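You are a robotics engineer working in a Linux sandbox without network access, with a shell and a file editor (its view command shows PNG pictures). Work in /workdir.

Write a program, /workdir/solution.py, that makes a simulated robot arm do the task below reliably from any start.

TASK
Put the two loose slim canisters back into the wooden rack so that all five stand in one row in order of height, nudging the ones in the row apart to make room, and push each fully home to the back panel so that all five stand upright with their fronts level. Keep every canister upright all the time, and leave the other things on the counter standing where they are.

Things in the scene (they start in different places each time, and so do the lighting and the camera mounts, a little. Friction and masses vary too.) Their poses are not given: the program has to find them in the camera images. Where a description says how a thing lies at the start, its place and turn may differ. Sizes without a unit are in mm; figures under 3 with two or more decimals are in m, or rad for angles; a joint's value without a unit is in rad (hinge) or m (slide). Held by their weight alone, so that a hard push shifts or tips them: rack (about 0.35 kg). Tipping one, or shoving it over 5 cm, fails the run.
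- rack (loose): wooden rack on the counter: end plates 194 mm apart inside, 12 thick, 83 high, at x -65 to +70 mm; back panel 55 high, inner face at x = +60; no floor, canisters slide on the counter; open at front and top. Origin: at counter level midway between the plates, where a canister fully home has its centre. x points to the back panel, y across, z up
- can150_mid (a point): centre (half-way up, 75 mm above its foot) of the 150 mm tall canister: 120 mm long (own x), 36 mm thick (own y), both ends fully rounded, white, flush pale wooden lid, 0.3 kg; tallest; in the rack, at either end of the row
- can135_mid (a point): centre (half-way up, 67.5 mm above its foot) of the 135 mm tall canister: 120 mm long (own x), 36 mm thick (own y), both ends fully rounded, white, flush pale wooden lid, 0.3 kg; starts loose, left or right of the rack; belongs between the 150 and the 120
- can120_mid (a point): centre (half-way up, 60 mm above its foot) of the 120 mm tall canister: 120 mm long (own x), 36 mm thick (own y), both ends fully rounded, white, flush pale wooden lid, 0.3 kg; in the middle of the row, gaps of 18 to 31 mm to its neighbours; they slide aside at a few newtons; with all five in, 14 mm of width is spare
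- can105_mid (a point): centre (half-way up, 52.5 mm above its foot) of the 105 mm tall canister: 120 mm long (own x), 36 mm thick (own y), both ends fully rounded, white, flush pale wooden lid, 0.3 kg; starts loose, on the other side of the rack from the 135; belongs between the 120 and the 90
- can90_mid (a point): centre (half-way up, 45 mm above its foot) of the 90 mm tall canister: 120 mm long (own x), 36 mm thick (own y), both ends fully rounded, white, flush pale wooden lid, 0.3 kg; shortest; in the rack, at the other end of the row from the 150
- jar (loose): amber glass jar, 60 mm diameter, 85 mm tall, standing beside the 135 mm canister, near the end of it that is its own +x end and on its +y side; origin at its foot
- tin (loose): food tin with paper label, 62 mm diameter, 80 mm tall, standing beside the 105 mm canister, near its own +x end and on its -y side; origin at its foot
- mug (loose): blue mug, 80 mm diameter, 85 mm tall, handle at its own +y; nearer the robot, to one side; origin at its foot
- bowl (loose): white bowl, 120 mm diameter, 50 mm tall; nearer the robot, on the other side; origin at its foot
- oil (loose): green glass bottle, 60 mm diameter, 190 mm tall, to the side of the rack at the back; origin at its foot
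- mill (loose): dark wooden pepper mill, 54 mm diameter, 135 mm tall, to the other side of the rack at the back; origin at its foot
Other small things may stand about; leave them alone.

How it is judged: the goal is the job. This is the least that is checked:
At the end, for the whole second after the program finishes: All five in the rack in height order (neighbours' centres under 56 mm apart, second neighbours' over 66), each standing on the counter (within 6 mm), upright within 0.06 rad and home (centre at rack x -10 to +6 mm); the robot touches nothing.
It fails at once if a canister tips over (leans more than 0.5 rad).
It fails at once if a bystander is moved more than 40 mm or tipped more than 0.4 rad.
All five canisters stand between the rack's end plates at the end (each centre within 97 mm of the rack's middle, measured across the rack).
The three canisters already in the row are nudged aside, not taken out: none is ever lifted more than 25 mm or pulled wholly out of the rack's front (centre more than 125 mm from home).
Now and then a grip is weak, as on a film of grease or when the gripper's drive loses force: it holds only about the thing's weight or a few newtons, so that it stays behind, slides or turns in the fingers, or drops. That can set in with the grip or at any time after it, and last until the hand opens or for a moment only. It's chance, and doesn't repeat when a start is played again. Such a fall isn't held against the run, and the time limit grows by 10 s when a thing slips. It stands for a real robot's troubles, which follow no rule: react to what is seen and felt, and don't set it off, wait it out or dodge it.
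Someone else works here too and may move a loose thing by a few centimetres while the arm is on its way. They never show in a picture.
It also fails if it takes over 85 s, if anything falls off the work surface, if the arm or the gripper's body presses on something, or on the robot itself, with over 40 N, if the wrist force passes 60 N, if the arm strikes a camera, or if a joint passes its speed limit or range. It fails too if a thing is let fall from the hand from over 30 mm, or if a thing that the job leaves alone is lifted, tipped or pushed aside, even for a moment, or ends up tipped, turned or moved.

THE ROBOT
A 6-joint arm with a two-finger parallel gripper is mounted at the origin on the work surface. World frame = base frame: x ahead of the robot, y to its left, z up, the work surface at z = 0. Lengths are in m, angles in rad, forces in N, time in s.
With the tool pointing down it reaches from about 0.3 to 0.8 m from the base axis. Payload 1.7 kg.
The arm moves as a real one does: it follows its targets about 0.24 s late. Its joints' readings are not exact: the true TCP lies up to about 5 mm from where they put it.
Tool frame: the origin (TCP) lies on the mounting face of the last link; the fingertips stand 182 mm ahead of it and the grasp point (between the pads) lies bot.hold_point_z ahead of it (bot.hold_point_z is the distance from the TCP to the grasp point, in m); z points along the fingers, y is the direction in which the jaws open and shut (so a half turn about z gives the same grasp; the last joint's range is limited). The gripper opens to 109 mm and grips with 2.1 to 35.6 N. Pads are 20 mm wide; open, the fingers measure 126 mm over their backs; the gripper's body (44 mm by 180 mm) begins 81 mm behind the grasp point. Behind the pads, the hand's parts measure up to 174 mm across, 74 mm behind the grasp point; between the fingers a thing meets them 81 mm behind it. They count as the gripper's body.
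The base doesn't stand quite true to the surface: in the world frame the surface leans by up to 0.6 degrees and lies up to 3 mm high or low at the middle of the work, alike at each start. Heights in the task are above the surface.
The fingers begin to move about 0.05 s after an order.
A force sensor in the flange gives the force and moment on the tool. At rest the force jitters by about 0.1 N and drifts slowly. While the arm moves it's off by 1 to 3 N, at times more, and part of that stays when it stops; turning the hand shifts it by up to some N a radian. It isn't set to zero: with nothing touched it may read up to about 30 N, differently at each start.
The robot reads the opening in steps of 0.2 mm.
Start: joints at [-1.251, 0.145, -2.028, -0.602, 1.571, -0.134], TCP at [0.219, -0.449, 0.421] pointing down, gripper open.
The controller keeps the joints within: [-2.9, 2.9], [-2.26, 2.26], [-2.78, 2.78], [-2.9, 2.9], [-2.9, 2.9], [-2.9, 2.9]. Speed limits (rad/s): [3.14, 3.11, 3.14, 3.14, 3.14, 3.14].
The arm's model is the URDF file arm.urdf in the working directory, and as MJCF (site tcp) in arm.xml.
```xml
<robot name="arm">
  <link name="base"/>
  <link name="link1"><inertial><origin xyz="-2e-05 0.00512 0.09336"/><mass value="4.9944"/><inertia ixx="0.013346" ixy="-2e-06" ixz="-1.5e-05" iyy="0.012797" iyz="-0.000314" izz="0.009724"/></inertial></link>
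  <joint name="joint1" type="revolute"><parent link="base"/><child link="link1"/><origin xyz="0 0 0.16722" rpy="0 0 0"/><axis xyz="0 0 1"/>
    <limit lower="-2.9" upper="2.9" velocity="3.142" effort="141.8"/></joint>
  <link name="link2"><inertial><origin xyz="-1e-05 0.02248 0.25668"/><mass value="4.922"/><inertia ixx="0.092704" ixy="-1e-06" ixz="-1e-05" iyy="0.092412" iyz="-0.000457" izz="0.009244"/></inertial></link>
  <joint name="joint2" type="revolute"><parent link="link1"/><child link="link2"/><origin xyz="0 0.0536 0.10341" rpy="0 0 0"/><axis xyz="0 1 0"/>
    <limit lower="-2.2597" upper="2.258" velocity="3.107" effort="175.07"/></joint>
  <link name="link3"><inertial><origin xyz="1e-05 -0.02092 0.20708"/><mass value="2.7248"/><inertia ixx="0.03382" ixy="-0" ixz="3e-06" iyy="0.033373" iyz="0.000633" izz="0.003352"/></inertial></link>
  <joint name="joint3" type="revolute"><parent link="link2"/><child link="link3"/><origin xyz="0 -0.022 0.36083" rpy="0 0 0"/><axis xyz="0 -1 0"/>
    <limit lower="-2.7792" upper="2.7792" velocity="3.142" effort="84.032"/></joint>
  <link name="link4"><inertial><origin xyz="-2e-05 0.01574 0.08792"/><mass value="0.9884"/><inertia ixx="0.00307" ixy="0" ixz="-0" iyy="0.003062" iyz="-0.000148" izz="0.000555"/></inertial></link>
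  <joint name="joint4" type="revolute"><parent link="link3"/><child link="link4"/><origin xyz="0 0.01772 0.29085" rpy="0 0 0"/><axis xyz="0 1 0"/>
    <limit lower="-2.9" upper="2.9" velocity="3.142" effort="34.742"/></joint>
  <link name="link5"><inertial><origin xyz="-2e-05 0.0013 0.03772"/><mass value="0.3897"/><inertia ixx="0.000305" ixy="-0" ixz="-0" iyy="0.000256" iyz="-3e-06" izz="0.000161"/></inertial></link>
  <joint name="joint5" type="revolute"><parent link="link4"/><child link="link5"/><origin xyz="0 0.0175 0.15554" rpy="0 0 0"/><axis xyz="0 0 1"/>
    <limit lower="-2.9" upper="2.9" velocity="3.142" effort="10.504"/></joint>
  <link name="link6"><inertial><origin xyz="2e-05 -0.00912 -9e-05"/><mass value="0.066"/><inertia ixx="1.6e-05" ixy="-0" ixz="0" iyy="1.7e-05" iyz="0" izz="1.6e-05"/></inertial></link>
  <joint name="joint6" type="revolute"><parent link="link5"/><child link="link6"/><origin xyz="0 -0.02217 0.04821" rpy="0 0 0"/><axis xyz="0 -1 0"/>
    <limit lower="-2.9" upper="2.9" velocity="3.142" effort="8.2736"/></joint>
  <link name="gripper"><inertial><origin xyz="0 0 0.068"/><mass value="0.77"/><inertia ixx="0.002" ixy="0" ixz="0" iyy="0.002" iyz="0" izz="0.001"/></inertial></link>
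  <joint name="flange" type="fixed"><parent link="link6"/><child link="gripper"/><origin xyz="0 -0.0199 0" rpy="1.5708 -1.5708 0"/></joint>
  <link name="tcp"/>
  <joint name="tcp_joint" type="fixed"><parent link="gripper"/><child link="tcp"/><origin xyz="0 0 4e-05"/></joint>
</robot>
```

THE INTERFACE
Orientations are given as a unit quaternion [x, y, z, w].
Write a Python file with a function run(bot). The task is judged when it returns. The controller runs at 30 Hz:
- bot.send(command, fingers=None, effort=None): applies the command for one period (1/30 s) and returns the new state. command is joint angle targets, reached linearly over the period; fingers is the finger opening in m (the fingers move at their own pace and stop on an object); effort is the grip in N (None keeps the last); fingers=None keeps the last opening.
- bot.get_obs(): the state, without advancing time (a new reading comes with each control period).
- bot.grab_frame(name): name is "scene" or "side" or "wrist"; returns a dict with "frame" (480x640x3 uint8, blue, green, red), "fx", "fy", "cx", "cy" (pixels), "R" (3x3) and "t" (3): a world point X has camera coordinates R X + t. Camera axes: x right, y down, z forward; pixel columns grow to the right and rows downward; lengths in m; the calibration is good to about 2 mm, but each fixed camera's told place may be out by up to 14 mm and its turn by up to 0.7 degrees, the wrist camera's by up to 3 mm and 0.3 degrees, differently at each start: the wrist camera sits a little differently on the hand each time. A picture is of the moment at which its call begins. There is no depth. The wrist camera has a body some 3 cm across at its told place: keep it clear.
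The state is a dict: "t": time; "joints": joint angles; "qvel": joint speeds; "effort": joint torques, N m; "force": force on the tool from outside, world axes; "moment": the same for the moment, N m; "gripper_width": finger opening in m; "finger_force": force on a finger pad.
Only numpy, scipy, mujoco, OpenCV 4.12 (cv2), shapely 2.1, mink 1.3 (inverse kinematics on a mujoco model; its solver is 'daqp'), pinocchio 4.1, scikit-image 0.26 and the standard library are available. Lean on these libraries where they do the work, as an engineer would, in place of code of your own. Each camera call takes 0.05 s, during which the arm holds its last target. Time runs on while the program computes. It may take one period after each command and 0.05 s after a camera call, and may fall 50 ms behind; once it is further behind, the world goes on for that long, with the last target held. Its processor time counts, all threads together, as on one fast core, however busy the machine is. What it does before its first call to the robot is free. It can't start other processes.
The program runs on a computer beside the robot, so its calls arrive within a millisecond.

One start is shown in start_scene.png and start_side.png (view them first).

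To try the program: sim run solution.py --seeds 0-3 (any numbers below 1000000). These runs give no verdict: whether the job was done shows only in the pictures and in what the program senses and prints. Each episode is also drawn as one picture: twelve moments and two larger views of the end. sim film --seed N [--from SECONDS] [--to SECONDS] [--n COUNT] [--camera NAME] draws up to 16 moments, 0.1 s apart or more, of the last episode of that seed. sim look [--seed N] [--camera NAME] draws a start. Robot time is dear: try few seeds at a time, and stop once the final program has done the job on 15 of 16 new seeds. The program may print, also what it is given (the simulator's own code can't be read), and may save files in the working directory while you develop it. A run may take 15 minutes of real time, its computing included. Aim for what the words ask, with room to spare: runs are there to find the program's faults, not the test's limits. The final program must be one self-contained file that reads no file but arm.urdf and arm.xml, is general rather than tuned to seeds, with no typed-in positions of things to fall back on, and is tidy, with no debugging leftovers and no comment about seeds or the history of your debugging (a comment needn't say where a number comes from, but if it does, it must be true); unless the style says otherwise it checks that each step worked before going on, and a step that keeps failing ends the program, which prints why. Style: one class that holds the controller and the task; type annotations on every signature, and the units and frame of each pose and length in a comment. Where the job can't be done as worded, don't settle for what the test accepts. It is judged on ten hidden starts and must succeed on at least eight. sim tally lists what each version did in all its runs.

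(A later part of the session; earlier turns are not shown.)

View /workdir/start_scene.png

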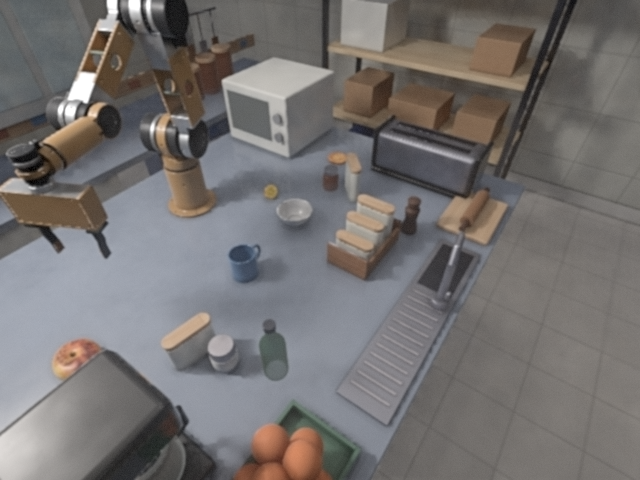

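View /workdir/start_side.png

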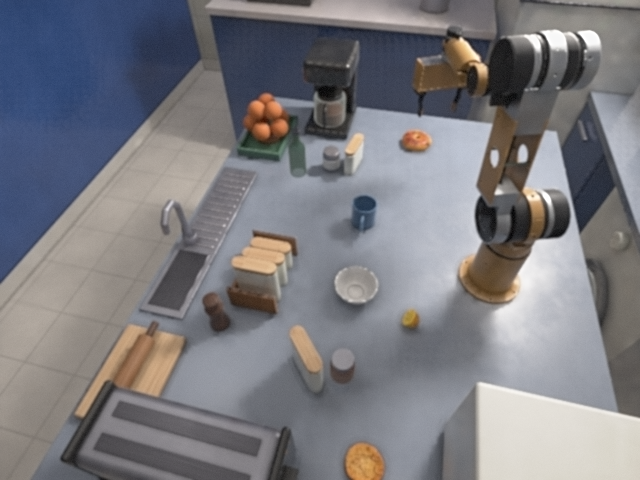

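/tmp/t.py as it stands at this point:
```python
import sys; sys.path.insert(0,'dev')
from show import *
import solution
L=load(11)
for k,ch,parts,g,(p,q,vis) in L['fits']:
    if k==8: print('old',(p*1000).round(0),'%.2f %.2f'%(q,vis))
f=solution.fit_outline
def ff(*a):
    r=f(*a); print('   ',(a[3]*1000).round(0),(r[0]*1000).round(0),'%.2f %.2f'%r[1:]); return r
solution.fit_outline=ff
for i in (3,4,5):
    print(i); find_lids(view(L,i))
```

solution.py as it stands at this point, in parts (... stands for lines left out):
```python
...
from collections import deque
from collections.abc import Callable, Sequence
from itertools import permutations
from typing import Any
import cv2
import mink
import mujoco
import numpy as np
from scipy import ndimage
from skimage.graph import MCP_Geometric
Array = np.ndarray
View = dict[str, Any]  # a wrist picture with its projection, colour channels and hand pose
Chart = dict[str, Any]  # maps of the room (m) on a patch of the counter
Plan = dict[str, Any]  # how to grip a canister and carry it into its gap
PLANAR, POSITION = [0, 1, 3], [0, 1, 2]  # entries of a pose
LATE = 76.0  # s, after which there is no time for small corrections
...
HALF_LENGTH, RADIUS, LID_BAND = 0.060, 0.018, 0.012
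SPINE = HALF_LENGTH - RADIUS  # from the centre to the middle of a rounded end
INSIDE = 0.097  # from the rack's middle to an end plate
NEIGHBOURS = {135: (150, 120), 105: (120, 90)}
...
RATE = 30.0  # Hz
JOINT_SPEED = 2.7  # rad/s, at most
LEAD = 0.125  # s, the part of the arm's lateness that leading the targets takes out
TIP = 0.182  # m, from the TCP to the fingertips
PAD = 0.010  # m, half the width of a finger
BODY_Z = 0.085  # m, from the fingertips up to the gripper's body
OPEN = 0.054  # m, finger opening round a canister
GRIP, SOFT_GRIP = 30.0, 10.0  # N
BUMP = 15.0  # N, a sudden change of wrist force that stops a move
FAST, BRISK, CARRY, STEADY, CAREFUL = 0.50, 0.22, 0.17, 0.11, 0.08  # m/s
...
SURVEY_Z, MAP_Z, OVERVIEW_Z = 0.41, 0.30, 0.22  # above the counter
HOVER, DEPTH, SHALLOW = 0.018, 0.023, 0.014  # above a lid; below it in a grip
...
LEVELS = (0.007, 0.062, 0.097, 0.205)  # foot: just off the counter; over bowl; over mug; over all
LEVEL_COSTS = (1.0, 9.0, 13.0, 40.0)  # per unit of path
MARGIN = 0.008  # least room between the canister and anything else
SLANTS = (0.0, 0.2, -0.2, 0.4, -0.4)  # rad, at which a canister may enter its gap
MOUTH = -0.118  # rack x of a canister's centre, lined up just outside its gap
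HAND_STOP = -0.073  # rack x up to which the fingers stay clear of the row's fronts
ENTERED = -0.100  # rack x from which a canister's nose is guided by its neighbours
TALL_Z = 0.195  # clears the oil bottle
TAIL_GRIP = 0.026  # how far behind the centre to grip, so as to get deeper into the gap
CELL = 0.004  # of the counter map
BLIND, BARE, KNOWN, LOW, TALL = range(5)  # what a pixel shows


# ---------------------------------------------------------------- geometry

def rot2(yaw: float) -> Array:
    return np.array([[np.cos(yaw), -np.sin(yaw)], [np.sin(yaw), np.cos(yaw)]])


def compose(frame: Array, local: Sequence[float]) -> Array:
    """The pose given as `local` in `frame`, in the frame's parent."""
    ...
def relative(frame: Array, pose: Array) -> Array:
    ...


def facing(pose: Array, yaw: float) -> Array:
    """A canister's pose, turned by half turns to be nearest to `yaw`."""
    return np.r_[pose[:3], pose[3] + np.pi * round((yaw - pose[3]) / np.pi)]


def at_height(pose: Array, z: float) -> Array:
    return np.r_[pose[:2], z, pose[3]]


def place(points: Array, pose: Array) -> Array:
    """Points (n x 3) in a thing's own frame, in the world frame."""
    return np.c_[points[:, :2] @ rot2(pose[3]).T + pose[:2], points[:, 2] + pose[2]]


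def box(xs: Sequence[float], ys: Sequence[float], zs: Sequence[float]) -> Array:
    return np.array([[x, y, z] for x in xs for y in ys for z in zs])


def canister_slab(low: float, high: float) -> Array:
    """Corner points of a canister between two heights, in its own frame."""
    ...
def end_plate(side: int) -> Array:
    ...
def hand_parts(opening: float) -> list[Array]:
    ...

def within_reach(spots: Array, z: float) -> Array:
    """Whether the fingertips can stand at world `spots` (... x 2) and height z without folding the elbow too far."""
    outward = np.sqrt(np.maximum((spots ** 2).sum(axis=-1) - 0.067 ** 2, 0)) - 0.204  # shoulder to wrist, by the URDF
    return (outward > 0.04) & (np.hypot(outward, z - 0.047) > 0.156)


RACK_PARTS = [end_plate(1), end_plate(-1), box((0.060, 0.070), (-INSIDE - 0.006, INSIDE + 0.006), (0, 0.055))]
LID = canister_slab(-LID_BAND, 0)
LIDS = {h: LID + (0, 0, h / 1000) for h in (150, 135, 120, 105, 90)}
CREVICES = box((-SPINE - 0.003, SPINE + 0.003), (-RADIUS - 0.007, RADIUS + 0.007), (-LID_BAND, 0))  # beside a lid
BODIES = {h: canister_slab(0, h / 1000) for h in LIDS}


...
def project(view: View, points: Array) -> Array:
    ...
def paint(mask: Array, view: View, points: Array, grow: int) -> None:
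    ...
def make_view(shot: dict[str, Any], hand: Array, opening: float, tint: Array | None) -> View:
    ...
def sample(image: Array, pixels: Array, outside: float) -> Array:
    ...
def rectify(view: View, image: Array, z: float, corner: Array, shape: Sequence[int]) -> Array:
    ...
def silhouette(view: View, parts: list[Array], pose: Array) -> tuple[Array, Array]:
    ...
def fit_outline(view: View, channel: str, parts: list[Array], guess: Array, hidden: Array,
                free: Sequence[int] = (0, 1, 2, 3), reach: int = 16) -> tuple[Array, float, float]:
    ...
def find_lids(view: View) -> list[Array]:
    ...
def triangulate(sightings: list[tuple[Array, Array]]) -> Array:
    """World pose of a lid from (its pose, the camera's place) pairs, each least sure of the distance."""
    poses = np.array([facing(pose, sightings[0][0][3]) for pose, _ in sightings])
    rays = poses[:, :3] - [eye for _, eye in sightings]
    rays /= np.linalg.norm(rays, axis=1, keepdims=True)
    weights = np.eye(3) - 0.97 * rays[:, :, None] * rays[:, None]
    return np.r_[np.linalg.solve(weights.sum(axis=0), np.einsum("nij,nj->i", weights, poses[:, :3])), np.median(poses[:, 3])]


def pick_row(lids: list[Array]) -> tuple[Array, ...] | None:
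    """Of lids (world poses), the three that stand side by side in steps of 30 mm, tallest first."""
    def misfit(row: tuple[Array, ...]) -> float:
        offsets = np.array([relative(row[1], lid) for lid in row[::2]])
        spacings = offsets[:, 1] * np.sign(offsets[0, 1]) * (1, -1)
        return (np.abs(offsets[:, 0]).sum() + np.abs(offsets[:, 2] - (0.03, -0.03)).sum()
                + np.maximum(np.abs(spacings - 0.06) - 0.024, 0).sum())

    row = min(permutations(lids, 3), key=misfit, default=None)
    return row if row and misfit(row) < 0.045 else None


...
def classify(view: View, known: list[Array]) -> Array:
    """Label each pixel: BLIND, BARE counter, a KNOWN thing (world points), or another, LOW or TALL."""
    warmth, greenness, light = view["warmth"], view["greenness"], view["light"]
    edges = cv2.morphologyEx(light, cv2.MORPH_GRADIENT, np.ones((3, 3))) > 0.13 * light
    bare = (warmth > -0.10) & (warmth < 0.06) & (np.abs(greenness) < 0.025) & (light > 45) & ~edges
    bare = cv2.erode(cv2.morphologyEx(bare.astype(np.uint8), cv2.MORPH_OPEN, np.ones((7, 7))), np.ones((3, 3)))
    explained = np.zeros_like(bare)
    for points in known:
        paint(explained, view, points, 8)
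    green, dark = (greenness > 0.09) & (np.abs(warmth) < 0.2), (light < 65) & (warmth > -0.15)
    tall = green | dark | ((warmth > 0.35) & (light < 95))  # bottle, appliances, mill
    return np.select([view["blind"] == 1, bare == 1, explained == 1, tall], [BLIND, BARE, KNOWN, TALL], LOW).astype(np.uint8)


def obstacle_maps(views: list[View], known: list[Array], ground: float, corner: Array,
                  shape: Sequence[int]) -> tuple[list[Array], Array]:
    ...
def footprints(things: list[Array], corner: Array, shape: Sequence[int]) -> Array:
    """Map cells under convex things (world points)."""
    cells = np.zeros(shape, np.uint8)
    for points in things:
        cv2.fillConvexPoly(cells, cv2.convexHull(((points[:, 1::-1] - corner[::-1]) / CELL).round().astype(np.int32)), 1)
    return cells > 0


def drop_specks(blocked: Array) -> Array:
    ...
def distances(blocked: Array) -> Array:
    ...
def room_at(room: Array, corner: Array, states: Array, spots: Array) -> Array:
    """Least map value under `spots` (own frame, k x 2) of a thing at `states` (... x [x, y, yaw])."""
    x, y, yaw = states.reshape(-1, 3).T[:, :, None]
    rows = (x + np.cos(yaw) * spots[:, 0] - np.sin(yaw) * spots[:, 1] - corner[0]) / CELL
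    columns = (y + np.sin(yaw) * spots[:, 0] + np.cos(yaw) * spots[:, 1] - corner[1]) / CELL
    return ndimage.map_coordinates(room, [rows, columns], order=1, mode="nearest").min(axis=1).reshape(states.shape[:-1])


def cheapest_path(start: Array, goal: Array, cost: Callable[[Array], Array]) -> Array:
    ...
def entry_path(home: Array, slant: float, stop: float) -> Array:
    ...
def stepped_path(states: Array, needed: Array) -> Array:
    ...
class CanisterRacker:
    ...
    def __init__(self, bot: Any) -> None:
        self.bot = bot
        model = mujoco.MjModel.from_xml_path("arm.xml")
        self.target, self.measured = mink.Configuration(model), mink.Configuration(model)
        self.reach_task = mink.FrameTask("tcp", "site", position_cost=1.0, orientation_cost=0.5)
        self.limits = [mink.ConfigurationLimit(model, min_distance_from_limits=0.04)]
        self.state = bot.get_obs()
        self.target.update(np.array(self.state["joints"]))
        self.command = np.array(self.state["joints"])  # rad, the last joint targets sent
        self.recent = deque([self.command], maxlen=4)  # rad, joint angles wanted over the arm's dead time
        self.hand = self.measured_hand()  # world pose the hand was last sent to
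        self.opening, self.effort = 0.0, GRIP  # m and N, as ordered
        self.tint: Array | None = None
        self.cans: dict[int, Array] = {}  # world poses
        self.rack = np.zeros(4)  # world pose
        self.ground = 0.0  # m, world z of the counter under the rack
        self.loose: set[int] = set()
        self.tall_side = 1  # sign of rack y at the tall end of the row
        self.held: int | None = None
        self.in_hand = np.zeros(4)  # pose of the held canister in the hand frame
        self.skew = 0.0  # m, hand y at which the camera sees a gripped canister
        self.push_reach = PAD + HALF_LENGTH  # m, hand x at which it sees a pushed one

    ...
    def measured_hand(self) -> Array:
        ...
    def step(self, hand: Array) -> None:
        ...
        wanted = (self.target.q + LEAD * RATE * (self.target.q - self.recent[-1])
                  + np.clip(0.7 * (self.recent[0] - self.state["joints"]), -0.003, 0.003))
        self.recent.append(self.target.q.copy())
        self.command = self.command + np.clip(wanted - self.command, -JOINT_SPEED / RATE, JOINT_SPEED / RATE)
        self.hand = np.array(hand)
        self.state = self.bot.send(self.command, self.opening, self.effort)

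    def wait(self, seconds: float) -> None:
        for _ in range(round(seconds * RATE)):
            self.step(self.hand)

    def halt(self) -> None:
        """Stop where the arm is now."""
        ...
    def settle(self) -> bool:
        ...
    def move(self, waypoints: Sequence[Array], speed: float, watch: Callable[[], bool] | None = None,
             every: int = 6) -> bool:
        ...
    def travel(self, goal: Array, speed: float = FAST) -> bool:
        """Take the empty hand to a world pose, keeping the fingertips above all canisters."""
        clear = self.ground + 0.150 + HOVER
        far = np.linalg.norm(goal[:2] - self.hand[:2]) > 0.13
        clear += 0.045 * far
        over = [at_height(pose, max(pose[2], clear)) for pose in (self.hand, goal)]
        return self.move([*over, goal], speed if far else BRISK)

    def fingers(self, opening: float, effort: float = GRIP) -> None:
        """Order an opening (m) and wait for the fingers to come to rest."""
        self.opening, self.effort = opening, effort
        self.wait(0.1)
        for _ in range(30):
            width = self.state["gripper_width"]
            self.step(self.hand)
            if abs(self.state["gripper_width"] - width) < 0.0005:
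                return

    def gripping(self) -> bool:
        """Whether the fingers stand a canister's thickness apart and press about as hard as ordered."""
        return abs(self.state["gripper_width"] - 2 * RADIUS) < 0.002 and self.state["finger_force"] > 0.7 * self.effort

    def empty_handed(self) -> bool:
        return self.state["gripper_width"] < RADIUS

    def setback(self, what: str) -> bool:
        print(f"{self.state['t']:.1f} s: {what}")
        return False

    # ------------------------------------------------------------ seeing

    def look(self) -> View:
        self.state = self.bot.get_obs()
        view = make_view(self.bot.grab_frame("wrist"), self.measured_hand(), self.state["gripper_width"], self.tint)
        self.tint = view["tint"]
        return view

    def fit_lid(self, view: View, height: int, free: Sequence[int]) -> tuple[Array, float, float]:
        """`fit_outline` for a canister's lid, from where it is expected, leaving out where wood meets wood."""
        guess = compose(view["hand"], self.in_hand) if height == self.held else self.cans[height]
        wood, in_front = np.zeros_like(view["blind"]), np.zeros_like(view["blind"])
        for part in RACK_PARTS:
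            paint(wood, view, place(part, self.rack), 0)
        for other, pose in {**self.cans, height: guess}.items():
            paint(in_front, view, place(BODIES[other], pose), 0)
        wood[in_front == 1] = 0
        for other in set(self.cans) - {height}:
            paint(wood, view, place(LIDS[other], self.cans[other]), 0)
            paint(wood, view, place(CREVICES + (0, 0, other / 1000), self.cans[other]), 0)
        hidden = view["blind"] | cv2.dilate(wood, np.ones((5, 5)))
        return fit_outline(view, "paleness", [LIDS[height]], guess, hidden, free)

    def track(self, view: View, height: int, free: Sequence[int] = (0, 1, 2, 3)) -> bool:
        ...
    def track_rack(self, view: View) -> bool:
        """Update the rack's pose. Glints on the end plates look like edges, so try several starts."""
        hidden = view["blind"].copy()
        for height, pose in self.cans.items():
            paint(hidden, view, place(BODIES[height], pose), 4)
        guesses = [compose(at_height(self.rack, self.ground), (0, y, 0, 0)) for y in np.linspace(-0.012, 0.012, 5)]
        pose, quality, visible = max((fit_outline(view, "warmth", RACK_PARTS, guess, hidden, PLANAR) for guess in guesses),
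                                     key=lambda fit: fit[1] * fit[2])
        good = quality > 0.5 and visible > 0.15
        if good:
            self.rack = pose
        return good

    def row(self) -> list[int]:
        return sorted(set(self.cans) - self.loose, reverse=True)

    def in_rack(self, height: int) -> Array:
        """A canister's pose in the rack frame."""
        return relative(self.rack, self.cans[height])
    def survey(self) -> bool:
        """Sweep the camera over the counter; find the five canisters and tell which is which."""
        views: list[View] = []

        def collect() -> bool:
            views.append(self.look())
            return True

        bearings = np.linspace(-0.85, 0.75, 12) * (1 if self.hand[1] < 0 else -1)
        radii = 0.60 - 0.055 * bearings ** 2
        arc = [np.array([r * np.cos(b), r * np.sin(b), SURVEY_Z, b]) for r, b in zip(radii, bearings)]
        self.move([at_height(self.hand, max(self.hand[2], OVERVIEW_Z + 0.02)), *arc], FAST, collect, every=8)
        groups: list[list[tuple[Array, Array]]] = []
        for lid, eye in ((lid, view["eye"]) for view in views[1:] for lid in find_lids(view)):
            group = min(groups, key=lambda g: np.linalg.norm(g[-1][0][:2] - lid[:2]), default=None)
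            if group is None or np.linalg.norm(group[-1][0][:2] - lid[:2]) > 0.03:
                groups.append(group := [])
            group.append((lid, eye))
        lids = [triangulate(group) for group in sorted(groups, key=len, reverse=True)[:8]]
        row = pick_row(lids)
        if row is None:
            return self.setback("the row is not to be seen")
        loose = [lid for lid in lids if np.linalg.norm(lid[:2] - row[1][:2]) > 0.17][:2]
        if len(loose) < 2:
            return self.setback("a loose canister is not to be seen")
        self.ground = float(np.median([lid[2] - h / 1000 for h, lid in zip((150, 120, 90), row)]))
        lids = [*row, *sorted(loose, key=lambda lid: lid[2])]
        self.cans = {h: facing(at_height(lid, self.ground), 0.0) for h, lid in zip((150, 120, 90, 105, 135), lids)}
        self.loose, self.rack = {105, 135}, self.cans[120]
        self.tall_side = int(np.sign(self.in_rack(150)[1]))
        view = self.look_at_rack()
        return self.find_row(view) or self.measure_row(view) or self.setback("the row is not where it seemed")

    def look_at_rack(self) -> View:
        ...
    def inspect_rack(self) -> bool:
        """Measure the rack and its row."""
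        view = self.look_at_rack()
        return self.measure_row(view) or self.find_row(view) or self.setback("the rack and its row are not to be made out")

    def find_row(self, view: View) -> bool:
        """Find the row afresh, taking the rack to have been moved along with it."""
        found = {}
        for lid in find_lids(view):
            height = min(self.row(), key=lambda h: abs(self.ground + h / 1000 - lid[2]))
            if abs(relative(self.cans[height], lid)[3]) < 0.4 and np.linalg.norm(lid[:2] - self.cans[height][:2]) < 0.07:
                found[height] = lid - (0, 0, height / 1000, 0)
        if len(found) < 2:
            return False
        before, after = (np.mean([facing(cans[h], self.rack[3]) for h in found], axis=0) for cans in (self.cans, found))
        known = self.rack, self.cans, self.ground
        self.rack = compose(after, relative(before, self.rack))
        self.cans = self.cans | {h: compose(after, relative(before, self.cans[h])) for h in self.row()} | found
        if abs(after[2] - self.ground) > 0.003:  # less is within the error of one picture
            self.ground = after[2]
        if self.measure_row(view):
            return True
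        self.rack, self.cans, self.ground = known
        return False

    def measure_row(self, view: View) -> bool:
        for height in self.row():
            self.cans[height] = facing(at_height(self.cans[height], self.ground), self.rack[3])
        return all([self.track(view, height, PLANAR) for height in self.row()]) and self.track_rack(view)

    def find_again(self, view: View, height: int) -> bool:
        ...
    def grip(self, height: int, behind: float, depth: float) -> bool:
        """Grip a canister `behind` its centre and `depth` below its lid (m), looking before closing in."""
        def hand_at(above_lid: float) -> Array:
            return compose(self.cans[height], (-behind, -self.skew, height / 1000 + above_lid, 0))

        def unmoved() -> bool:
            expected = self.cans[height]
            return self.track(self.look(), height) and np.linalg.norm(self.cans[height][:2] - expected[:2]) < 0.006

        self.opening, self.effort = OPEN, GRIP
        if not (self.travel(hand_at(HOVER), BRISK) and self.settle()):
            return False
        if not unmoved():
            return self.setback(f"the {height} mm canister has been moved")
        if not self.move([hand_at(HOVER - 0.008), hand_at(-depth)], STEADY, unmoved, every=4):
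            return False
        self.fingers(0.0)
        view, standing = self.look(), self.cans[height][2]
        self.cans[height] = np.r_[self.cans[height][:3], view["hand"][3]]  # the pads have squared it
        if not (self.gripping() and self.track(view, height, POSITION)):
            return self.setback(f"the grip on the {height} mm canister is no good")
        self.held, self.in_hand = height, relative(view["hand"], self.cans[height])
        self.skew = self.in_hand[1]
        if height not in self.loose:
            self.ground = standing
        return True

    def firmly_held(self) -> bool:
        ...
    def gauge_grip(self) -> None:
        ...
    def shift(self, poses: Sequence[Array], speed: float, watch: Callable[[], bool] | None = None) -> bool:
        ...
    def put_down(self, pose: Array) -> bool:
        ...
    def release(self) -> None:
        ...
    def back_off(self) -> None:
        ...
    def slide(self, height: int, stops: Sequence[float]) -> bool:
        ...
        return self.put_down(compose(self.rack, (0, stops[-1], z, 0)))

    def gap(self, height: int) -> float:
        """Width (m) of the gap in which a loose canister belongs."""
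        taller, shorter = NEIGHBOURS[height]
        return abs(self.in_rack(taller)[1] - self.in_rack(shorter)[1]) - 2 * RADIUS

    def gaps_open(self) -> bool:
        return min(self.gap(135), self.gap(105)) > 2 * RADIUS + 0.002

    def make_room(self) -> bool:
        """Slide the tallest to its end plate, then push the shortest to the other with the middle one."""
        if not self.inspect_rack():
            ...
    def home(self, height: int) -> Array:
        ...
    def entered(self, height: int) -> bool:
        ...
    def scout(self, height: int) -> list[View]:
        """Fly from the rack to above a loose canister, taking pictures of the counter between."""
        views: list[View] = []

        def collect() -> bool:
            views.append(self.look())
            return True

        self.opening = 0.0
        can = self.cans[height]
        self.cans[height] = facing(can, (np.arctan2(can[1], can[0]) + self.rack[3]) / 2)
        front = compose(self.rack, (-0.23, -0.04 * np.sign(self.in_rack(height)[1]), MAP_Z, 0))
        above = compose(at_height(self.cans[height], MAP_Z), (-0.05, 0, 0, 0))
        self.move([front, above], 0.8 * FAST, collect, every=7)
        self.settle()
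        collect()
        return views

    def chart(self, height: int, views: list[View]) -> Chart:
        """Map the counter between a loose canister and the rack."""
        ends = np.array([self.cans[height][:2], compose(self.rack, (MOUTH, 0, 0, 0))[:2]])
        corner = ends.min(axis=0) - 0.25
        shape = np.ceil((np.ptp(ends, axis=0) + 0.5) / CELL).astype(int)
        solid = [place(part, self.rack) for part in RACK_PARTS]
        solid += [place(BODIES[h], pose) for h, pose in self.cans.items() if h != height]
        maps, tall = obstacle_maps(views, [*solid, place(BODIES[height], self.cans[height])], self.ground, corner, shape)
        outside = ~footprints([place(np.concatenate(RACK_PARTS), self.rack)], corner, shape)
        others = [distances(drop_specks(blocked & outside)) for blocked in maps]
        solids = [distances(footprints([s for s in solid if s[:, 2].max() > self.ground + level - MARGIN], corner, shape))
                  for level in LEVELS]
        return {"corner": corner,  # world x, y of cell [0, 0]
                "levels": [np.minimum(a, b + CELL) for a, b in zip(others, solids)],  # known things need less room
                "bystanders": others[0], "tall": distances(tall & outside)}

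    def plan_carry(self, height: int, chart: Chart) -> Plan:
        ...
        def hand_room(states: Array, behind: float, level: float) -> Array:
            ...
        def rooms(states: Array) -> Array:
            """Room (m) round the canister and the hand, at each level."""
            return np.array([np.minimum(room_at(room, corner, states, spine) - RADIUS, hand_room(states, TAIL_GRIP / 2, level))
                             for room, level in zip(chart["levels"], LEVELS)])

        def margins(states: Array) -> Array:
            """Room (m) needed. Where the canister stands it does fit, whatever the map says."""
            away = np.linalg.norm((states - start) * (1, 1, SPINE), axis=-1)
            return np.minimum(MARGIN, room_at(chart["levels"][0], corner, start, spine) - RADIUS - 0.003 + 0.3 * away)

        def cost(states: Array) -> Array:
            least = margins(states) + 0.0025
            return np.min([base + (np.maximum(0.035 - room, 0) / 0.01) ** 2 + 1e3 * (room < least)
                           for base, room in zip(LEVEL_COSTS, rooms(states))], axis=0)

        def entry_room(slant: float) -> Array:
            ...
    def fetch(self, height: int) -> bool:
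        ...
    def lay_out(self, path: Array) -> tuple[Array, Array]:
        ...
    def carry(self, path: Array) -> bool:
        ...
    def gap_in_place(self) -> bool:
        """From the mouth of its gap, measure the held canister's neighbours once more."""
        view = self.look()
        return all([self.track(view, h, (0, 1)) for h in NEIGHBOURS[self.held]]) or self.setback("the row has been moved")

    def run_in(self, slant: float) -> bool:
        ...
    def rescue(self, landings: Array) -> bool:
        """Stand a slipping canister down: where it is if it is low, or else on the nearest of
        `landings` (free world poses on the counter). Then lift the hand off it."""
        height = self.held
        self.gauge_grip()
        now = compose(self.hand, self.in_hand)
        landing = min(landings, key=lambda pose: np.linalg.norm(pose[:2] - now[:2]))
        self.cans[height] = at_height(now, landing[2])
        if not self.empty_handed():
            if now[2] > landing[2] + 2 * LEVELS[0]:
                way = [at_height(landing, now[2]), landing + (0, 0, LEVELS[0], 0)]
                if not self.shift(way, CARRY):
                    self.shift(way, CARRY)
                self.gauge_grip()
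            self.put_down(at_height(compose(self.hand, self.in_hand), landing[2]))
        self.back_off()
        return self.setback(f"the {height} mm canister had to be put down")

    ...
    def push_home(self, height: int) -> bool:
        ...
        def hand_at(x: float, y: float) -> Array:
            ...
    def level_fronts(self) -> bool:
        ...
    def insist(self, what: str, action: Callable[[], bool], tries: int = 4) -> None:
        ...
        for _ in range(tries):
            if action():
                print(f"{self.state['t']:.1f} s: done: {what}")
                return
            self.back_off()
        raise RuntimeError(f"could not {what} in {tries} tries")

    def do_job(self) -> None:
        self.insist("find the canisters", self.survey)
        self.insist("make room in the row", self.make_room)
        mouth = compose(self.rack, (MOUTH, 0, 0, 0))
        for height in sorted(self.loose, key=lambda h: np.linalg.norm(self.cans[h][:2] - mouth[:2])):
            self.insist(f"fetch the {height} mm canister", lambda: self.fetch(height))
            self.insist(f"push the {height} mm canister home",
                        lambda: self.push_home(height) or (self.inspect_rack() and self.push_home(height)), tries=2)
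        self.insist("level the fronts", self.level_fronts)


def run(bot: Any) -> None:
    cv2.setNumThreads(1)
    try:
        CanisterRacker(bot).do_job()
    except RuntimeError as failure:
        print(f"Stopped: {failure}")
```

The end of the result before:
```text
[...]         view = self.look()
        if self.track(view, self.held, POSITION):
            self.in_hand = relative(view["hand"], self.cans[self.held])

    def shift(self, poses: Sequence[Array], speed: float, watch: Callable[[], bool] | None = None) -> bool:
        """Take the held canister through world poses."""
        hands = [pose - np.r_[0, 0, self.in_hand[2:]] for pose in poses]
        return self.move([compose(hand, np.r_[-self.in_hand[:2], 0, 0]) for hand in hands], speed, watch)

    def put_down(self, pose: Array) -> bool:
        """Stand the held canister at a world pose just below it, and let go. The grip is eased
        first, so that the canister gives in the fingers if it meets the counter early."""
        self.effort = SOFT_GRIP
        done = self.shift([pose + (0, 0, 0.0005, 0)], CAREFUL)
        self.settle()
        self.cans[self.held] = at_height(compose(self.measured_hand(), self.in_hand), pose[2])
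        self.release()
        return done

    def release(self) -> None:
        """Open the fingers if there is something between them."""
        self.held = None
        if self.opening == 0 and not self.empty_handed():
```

```bash
cd /workdir && cp solution.py dev/before_tidy.py && cat > /tmp/e13.py <<'EOF'
exec(open('dev/ed.py').read())
def doc(sig,text,ind=4):
    rep(sig+"\n",sig+"\n"+" "*ind+'"""'+text+'"""\n')
doc("def rot2(yaw: float) -> Array:","The 2 x 2 matrix that turns by `yaw` (rad).")
doc("def at_height(pose: Array, z: float) -> Array:","The pose moved to height z (m) in its frame.")
doc("def box(xs: Sequence[float], ys: Sequence[float], zs: Sequence[float]) -> Array:","Corner points of a box between the given bounds (m).")
doc("    def wait(self, seconds: float) -> None:","Hold the hand where it was sent.",8)
doc("    def empty_handed(self) -> bool:","Whether the fingers have shut on nothing.",8)
doc("    def setback(self, what: str) -> bool:","Say what went wrong; always False, for a failing step to return.",8)
doc("    def look(self) -> View:","A picture from the wrist camera.",8)
doc("    def row(self) -> list[int]:","The canisters in the rack, tallest first.",8)
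doc("    def measure_row(self, view: View) -> bool:","Update the poses of the row and the rack, if all are close to where they are expected.",8)
doc("    def gaps_open(self) -> bool:","Whether both loose canisters fit in.",8)
doc("    def do_job(self) -> None:","Do the whole task; raises RuntimeError if a step keeps failing.",8)
doc("        def hand_at(above_lid: float) -> Array:","World pose of the hand, with the fingertips `above_lid` (m).",12)
doc("        def cost(states: Array) -> Array:","Cost of passing through world states, at the cheapest level.",12)
doc("    def misfit(row: tuple[Array, ...]) -> float:","How far (m) three lids are, in sum, from standing so.",8)
rep("""    return np.r_[np.linalg.solve(weights.sum(axis=0), np.einsum("nij,nj->i", weights, poses[:, :3])), np.median(poses[:, 3])]
""","""    position = np.linalg.solve(weights.sum(axis=0), np.einsum("nij,nj->i", weights, poses[:, :3]))
    return np.r_[position, np.median(poses[:, 3])]
""")
rep("""    return np.select([view["blind"] == 1, bare == 1, explained == 1, tall], [BLIND, BARE, KNOWN, TALL], LOW).astype(np.uint8)
""","""    cases = [view["blind"] == 1, bare == 1, explained == 1, tall]
    return np.select(cases, [BLIND, BARE, KNOWN, TALL], LOW).astype(np.uint8)
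""")
rep("""        cv2.fillConvexPoly(cells, cv2.convexHull(((points[:, 1::-1] - corner[::-1]) / CELL).round().astype(np.int32)), 1)
""","""        outline = ((points[:, 1::-1] - corner[::-1]) / CELL).round().astype(np.int32)
        cv2.fillConvexPoly(cells, cv2.convexHull(outline), 1)
""")
rep("""    return ndimage.map_coordinates(room, [rows, columns], order=1, mode="nearest").min(axis=1).reshape(states.shape[:-1])
""","""    values = ndimage.map_coordinates(room, [rows, columns], order=1, mode="nearest")
    return values.min(axis=1).reshape(states.shape[:-1])
""")
rep("""        pose, quality, visible = max((fit_outline(view, "warmth", RACK_PARTS, guess, hidden, PLANAR) for guess in guesses),
                                     key=lambda fit: fit[1] * fit[2])
""","""        fits = [fit_outline(view, "warmth", RACK_PARTS, guess, hidden, PLANAR) for guess in guesses]
        pose, quality, visible = max(fits, key=lambda fit: fit[1] * fit[2])
""")
rep('self.setback("the rack and its row are not to be made out")','self.setback("the row is not to be made out")')
rep("""            if abs(relative(self.cans[height], lid)[3]) < 0.4 and np.linalg.norm(lid[:2] - self.cans[height][:2]) < 0.07:
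""","""            offset = relative(self.cans[height], lid)
            if np.linalg.norm(offset[:2]) < 0.07 and abs(offset[3]) < 0.4:
""")
rep("""        maps, tall = obstacle_maps(views, [*solid, place(BODIES[height], self.cans[height])], self.ground, corner, shape)
""","""        known = [*solid, place(BODIES[height], self.cans[height])]
        maps, tall = obstacle_maps(views, known, self.ground, corner, shape)
""")
rep("""        solids = [distances(footprints([s for s in solid if s[:, 2].max() > self.ground + level - MARGIN], corner, shape))
                  for level in LEVELS]
""","""        in_the_way = [[s for s in solid if s[:, 2].max() > self.ground + level - MARGIN] for level in LEVELS]
        solids = [distances(footprints(things, corner, shape)) for things in in_the_way]
""")
rep("""            return np.array([np.minimum(room_at(room, corner, states, spine) - RADIUS, hand_room(states, TAIL_GRIP / 2, level))
""","""            return np.array([np.minimum(room_at(room, corner, states, spine) - RADIUS,
                                        hand_room(states, TAIL_GRIP / 2, level))
""")
rep("""        return all([self.track(view, h, (0, 1)) for h in NEIGHBOURS[self.held]]) or self.setback("the row has been moved")
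""","""        seen = [self.track(view, height, (0, 1)) for height in NEIGHBOURS[self.held]]
        return all(seen) or self.setback("the row has been moved")
""")
# one way of taking pictures on the move
rep('''    def fit_lid(self''','''    def film(self, waypoints: Sequence[Array], speed: float, every: int) -> list[View]:
        """Pictures taken every so many periods on the way through world poses at `speed` (m/s)."""
        views: list[View] = []

        def collect() -> bool:
            views.append(self.look())
            return True

        self.move(waypoints, speed, collect, every)
        return views

    def fit_lid(self''')
rep('''which is which."""
        views: list[View] = []

        def collect() -> bool:
            views.append(self.look())
            return True

''','''which is which."""
''')
rep("self.move([at_height(self.hand, max(self.hand[2], OVERVIEW_Z + 0.02)), *arc], FAST, collect, every=8)","views = self.film([at_height(self.hand, max(self.hand[2], OVERVIEW_Z + 0.02)), *arc], FAST, every=8)")
rep("(1 if self.hand[1] < 0 else -1)\n","(1 if self.hand[1] < 0 else -1)  # rad, about the base\n")
rep("radii = 0.60 - 0.055 * bearings ** 2\n","radii = 0.60 - 0.055 * bearings ** 2  # m\n")
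rep('''counter between."""
        views: list[View] = []

        def collect() -> bool:
            views.append(self.look())
            return True

''','''counter between."""
''')
rep("""        self.move([front, above], 0.8 * FAST, collect, every=7)
        self.settle()
        collect()
        return views
""","""        views = self.film([front, above], 0.8 * FAST, every=7)
        self.settle()
        return [*views, self.look()]
""")
between("        groups: list[list[tuple[Array, Array]]] = []\n","        row = pick_row","        lids = gather_lids(views[1:])[:8]\n")
rep('''def pick_row(''','''def gather_lids(views: list[View]) -> list[Array]:
    """World poses of the lids in a series of pictures, those seen most often first."""
    groups: list[list[tuple[Array, Array]]] = []
    for view in views:
        for lid in find_lids(view):
            offsets = [np.linalg.norm(group[-1][0][:2] - lid[:2]) for group in groups]
            if min(offsets, default=1.0) < 0.03:
                groups[np.argmin(offsets)].append((lid, view["eye"]))
            else:
                groups.append([(lid, view["eye"])])
    return [triangulate(group) for group in sorted(groups, key=len, reverse=True)]


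def pick_row(''')
rep("""    def fingers(self, opening: float, effort: float = GRIP) -> None:""","""    def fingers(self, opening: float) -> None:""")
rep("self.opening, self.effort = opening, effort","self.opening, self.effort = opening, GRIP")
rep("""        clear = self.ground + 0.150 + HOVER
        far = np.linalg.norm(goal[:2] - self.hand[:2]) > 0.13
        clear += 0.045 * far
""","""        far = np.linalg.norm(goal[:2] - self.hand[:2]) > 0.13
        clear = self.ground + (TALL_Z if far else 0.150) + HOVER  # m, world z
""")
rep("""        self.tint: Array | None = None
""","""        self.tint: Array | None = None  # colour of the counter
""")
rep("""        self.loose: set[int] = set()
""","""        self.loose: set[int] = set()  # the canisters not yet in the rack
""")
rep("""        self.held: int | None = None
""","""        self.held: int | None = None  # the canister in the fingers
""")
rep("""RACK_PARTS = [end_plate""","""# Points (m) in each thing's own frame; LID and CREVICES have z = 0 at the top of the lid
RACK_PARTS = [end_plate""")
rep("""    outward = np.sqrt(np.maximum((spots ** 2).sum(axis=-1) - 0.067 ** 2, 0)) - 0.204  # shoulder to wrist, by the URDF
    return (outward > 0.04) & (np.hypot(outward, z - 0.047) > 0.156)
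""","""    outward = np.sqrt(np.maximum((spots ** 2).sum(axis=-1) - 0.067 ** 2, 0)) - 0.204  # m, from joint 2 to joint 4
    upward = z - 0.047  # m, likewise
    return (outward > 0.04) & (np.hypot(outward, upward) > 0.156)
""")
rep("""                if not self.shift(way, CARRY):
""","""                if not self.shift(way, CARRY):  # halted by a weakening grip; the way is still the safest
""")
rep("""        self.insist("level the fronts", self.level_fronts)
""","""        self.insist("level the fronts", self.level_fronts)
        places = (f"{h}: ({1000 * self.in_rack(h)[0]:.1f}, {1000 * self.in_rack(h)[1]:.1f})" for h in self.row())
        print("The row stands at rack x, y (mm):", ", ".join(places))
""")
rep("""def run(bot: Any) -> None:
    cv2.setNumThreads(1)
""","""def run(bot: Any) -> None:
    \"\"\"Do the job, or print why it had to stop.\"\"\"
    cv2.setNumThreads(1)
""")
save()
EOF
python /tmp/e13.py; awk 'length>120{print FILENAME": "FNR}' solution.py; python -m pyflakes solution.py 2>/dev/null; python -c "import solution"; sed -n '/making room/,$p' solution.py
```

```text
    # ------------------------------------------------------------ making room

    def slide(self, height: int, stops: Sequence[float]) -> bool:
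        """Grip a canister of the row, ease it off the counter, and take it to each of `stops` (rack y, m)."""
        if not self.grip(height, 0.0, DEPTH - 0.003):
            return False
        x, y, z, _ = self.in_rack(height)
        lifted = [compose(self.rack, (min(x, -0.002), across, z + 0.004, 0)) for across in (y, *stops)]
        for leg in [lifted[:2], *([pose] for pose in lifted[2:])]:
            if not self.shift(leg, CAREFUL):
                return False
        self.gauge_grip()
        return self.put_down(compose(self.rack, (0, stops[-1], z, 0)))

    def gap(self, height: int) -> float:
        """Width (m) of the gap in which a loose canister belongs."""
        taller, shorter = NEIGHBOURS[height]
        return abs(self.in_rack(taller)[1] - self.in_rack(shorter)[1]) - 2 * RADIUS

    def gaps_open(self) -> bool:
        """Whether both loose canisters fit in."""
        return min(self.gap(135), self.gap(105)) > 2 * RADIUS + 0.002

    def make_room(self) -> bool:
        """Slide the tallest to its end plate, then push the shortest to the other with the middle one."""
        if not self.inspect_rack():
            return False
        if self.gaps_open():
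            return True
        side, end = self.tall_side, INSIDE - RADIUS  # rack y of a canister touching the end plate
        if side * self.in_rack(150)[1] < end - 0.003 and not self.slide(150, [side * (end - 0.0015)]):
            return False
        if not self.slide(120, [-side * (end - 2 * RADIUS - 0.0005), -side * 0.001]):
            return False
        self.cans[90] = compose(self.rack, (self.in_rack(90)[0], -side * end, 0, 0))
        return self.inspect_rack() and (self.gaps_open() or self.setback("the gaps are still too narrow"))

    # ------------------------------------------------------------ fetching

    def home(self, height: int) -> Array:
        """World pose in the middle of a loose canister's gap, against the back panel."""
        return compose(self.rack, (0, np.mean([self.in_rack(h)[1] for h in NEIGHBOURS[height]]), 0, 0))

    def entered(self, height: int) -> bool:
        """Whether a canister stands far enough into its gap to be pushed home."""
        x, y, _, yaw = relative(self.home(height), self.cans[height])
        return x > ENTERED and abs(y) < 0.006 and abs(yaw) < 0.1

    def scout(self, height: int) -> list[View]:
        """Fly from the rack to above a loose canister, taking pictures of the counter between."""
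        self.opening = 0.0
        can = self.cans[height]
        self.cans[height] = facing(can, (np.arctan2(can[1], can[0]) + self.rack[3]) / 2)
        front = compose(self.rack, (-0.23, -0.04 * np.sign(self.in_rack(height)[1]), MAP_Z, 0))
        above = compose(at_height(self.cans[height], MAP_Z), (-0.05, 0, 0, 0))
        views = self.film([front, above], 0.8 * FAST, every=7)
        self.settle()
        return [*views, self.look()]

    def chart(self, height: int, views: list[View]) -> Chart:
        """Map the counter between a loose canister and the rack."""
        ends = np.array([self.cans[height][:2], compose(self.rack, (MOUTH, 0, 0, 0))[:2]])
        corner = ends.min(axis=0) - 0.25
        shape = np.ceil((np.ptp(ends, axis=0) + 0.5) / CELL).astype(int)
        solid = [place(part, self.rack) for part in RACK_PARTS]
        solid += [place(BODIES[h], pose) for h, pose in self.cans.items() if h != height]
        known = [*solid, place(BODIES[height], self.cans[height])]
        maps, tall = obstacle_maps(views, known, self.ground, corner, shape)
        outside = ~footprints([place(np.concatenate(RACK_PARTS), self.rack)], corner, shape)
        others = [distances(drop_specks(blocked & outside)) for blocked in maps]
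        in_the_way = [[s for s in solid if s[:, 2].max() > self.ground + level - MARGIN] for level in LEVELS]
        solids = [distances(footprints(things, corner, shape)) for things in in_the_way]
        return {"corner": corner,  # world x, y of cell [0, 0]
                "levels": [np.minimum(a, b + CELL) for a, b in zip(others, solids)],  # known things need less room
                "bystanders": others[0], "tall": distances(tall & outside)}

    def plan_carry(self, height: int, chart: Chart) -> Plan:
        """Plan to carry a canister as low as it can go, so that a slip leaves it standing."""
        corner, start, home = chart["corner"], self.cans[height][PLANAR], self.home(height)
        spine = np.c_[np.linspace(-SPINE, SPINE, 5), np.zeros(5)]

        def hand_room(states: Array, behind: float, level: float) -> Array:
            """Room (m) between the gripper's body and tall things; none where the arm cannot go."""
            tips_z = level + height / 1000 - DEPTH
            across = np.c_[np.full(5, -behind), np.linspace(-0.07, 0.07, 5)]
            room = room_at(chart["tall"], corner, states, across) - 0.025 if tips_z + BODY_Z < TALL_Z else 1.0
            tails = states[..., :2] - TAIL_GRIP * np.stack([np.cos(states[..., 2]), np.sin(states[..., 2])], axis=-1)
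            return np.where(within_reach(tails, tips_z) & within_reach(states[..., :2], tips_z), room, -RADIUS)

        def rooms(states: Array) -> Array:
            """Room (m) round the canister and the hand, at each level."""
            return np.array([np.minimum(room_at(room, corner, states, spine) - RADIUS,
                                        hand_room(states, TAIL_GRIP / 2, level))
                             for room, level in zip(chart["levels"], LEVELS)])

        def margins(states: Array) -> Array:
            """Room (m) needed. Where the canister stands it does fit, whatever the map says."""
            away = np.linalg.norm((states - start) * (1, 1, SPINE), axis=-1)
            return np.minimum(MARGIN, room_at(chart["levels"][0], corner, start, spine) - RADIUS - 0.003 + 0.3 * away)

        def cost(states: Array) -> Array:
            """Cost of passing through world states, at the cheapest level."""
            least = margins(states) + 0.0025
            return np.min([base + (np.maximum(0.035 - room, 0) / 0.01) ** 2 + 1e3 * (room < least)
                           for base, room in zip(LEVEL_COSTS, rooms(states))], axis=0)

        def entry_room(slant: float) -> Array:
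            """Room (m) to bystanders along the way in."""
            return room_at(chart["bystanders"], corner, entry_path(home, slant, HAND_STOP)[:, PLANAR], spine) - RADIUS

        slant = max(SLANTS, key=lambda angle: min(entry_room(angle).min(), 2 * MARGIN))
        over_something = entry_room(slant).min() < MARGIN
        slant = 0.0 if over_something else slant
        states = cheapest_path(start, entry_path(home, slant, HAND_STOP)[0, PLANAR], cost)
        path = stepped_path(states, np.take(LEVELS, np.argmax(rooms(states) >= margins(states), axis=0)))
        cramped = hand_room(start, TAIL_GRIP, 0) < 0.005
        balanced = path[:, 2].max() > LEVELS[0]  # gripped in the middle it cannot swing in a weak grip
        if cramped:
            balanced = hand_room(start, 0, 0) > hand_room(start, TAIL_GRIP, 0)
        return {"path": path,  # world poses, but with z above the counter
                "slant": slant,
                "behind": 0.0 if balanced and entry_room(slant)[-1] > MARGIN else TAIL_GRIP,
                "depth": SHALLOW if cramped else DEPTH}

    def fetch(self, height: int) -> bool:
        """Bring a loose canister into the front of its gap and stand it there."""
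        if not self.inspect_rack():
            return False
        views = self.scout(height)
        if not self.find_again(views[-1], height):
            return self.setback(f"the {height} mm canister is not to be seen")
        chart = self.chart(height, views)
        for _ in range(3):
            if self.entered(height):
                break
            plan = self.plan_carry(height, chart)
            if not self.grip(height, plan["behind"], plan["depth"]):
                return False
            path, landings = self.lay_out(plan["path"])
            if not self.carry(path):
                self.rescue(landings)
            elif not self.gap_in_place():
                return self.rescue(landings)
            elif self.run_in(plan["slant"]):
                break
            if not self.find_again(self.look(), height):
                return False
        if self.entered(height):
            self.loose.discard(height)
        return height not in self.loose

    def lay_out(self, path: Array) -> tuple[Array, Array]:
        """A planned path as world poses from where the held canister stands, and the free places along it."""
        start = self.cans[self.held]
        counter = np.column_stack([path[:, :2], np.linspace(start[2], self.ground, len(path)), path[:, 3]])
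        counter[0] = start
        return counter + path * (0, 0, 1, 0), np.r_[counter[:1], counter[path[:, 2] <= LEVELS[0]]]

    def carry(self, path: Array) -> bool:
        """Lift the held canister and take it through world poses, watching how it sits in the fingers."""
        if not self.shift([self.cans[self.held] + (0, 0, LEVELS[0], 0)], CAREFUL):
            return False
        if not self.firmly_held():
            return self.setback("the canister has stayed behind")
        return self.shift(path, CARRY, self.firmly_held)

    def gap_in_place(self) -> bool:
        """From the mouth of its gap, measure the held canister's neighbours once more."""
        view = self.look()
        seen = [self.track(view, height, (0, 1)) for height in NEIGHBOURS[self.held]]
        return all(seen) or self.setback("the row has been moved")

    def run_in(self, slant: float) -> bool:
        """From the mouth of its gap, take the held canister in as far as the fingers can go."""
        mouth = compose(self.hand, self.in_hand)
        entry = entry_path(self.home(self.held), slant, HAND_STOP + self.in_hand[0])
        way_in = [*(at_height(pose, mouth[2]) for pose in entry), entry[-1] + (0, 0, LEVELS[0], 0)]
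        if not self.shift(way_in, STEADY, self.firmly_held):
            return self.rescue(entry[-1:])
        return self.put_down(entry[-1])

    def rescue(self, landings: Array) -> bool:
        """Stand a slipping canister down: where it is if it is low, or else on the nearest of
        `landings` (free world poses on the counter). Then lift the hand off it."""
        height = self.held
        self.gauge_grip()
        now = compose(self.hand, self.in_hand)
        landing = min(landings, key=lambda pose: np.linalg.norm(pose[:2] - now[:2]))
        self.cans[height] = at_height(now, landing[2])
        if not self.empty_handed():
            if now[2] > landing[2] + 2 * LEVELS[0]:
                way = [at_height(landing, now[2]), landing + (0, 0, LEVELS[0], 0)]
                if not self.shift(way, CARRY):  # halted by a weakening grip; the way is still the safest
                    self.shift(way, CARRY)
                self.gauge_grip()
            self.put_down(at_height(compose(self.hand, self.in_hand), landing[2]))
        self.back_off()
        return self.setback(f"the {height} mm canister had to be put down")

    # ------------------------------------------------------------ pushing home

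    def push_home(self, height: int) -> bool:
        """Push a canister of the row to the back panel with the shut fingers."""
        def hand_at(x: float, y: float) -> Array:
            """World pose of the hand when it has pushed the canister's centre to rack x, its near end at rack y."""
            return compose(self.rack, (x - self.push_reach, y - self.skew, height / 1000 - SHALLOW, 0))

        over = self.ground + (height + 15) / 1000 + 0.012
        above = at_height(hand_at(*self.in_rack(height)[:2] - (0.012, 0)), over)
        if not self.move([at_height(self.hand, max(self.hand[2], over)), above], BRISK):
            return False
        self.fingers(0.0)
        if not self.track(self.look(), height, PLANAR):
            return self.setback(f"the {height} mm canister has been moved")
        x, y, _, yaw = self.in_rack(height)
        if not self.move([hand_at(x - 0.012, y - SPINE * yaw)], STEADY):
            return False
        if x < -0.025:
            if not self.move([hand_at(-0.012, y)], CAREFUL):
                return False
            self.settle()
            self.cans[height] = compose(self.rack, (-0.012, y, 0, 0))
            view = self.look()
            view["blind"][3:-3, 3:-3] = 0  # from here the lid is in front of the fingers
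            if not self.track(view, height, PLANAR):
                return self.setback(f"the {height} mm canister does not go in")
            self.push_reach = relative(view["hand"], self.cans[height])[0]
        if not self.move([hand_at(0, y)], CAREFUL / 2):
            return False
        self.settle()
        self.cans[height] = compose(self.rack, (0, y, 0, 0))
        return self.move([hand_at(-0.010, y), at_height(hand_at(-0.010, y), over)], STEADY)

    def level_fronts(self) -> bool:
        """Push whichever canisters still stand proud, then check the whole row."""
        for height in self.row():
            slack = 0.002 if self.state["t"] < LATE else 0.006
            if self.in_rack(height)[0] < -slack and not self.push_home(height):
                break
        if not self.inspect_rack():
            return False
        xs, ys = np.transpose([self.in_rack(h)[:2] for h in self.row()])
        if not np.all(np.diff(ys) * self.tall_side < 0):
            raise RuntimeError("the row is out of order")
        return xs.min() > -(0.0035 if self.state["t"] < LATE else 0.006) or self.setback("the fronts are not level")

    # ------------------------------------------------------------ the job

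    def insist(self, what: str, action: Callable[[], bool], tries: int = 4) -> None:
        """Try a step until it works; give up on the job if it keeps failing."""
        for _ in range(tries):
            if action():
                print(f"{self.state['t']:.1f} s: done: {what}")
                return
            self.back_off()
        raise RuntimeError(f"could not {what} in {tries} tries")

    def do_job(self) -> None:
        """Do the whole task; raises RuntimeError if a step keeps failing."""
        self.insist("find the canisters", self.survey)
        self.insist("make room in the row", self.make_room)
        mouth = compose(self.rack, (MOUTH, 0, 0, 0))
        for height in sorted(self.loose, key=lambda h: np.linalg.norm(self.cans[h][:2] - mouth[:2])):
            self.insist(f"fetch the {height} mm canister", lambda: self.fetch(height))
            self.insist(f"push the {height} mm canister home",
                        lambda: self.push_home(height) or (self.inspect_rack() and self.push_home(height)), tries=2)
        self.insist("level the fronts", self.level_fronts)
        places = (f"{h}: ({1000 * self.in_rack(h)[0]:.1f}, {1000 * self.in_rack(h)[1]:.1f})" for h in self.row())
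        print("The row stands at rack x, y (mm):", ", ".join(places))


def run(bot: Any) -> None:
    """Do the job, or print why it had to stop."""
    cv2.setNumThreads(1)
    try:
        CanisterRacker(bot).do_job()
    except RuntimeError as failure:
        print(f"Stopped: {failure}")
```

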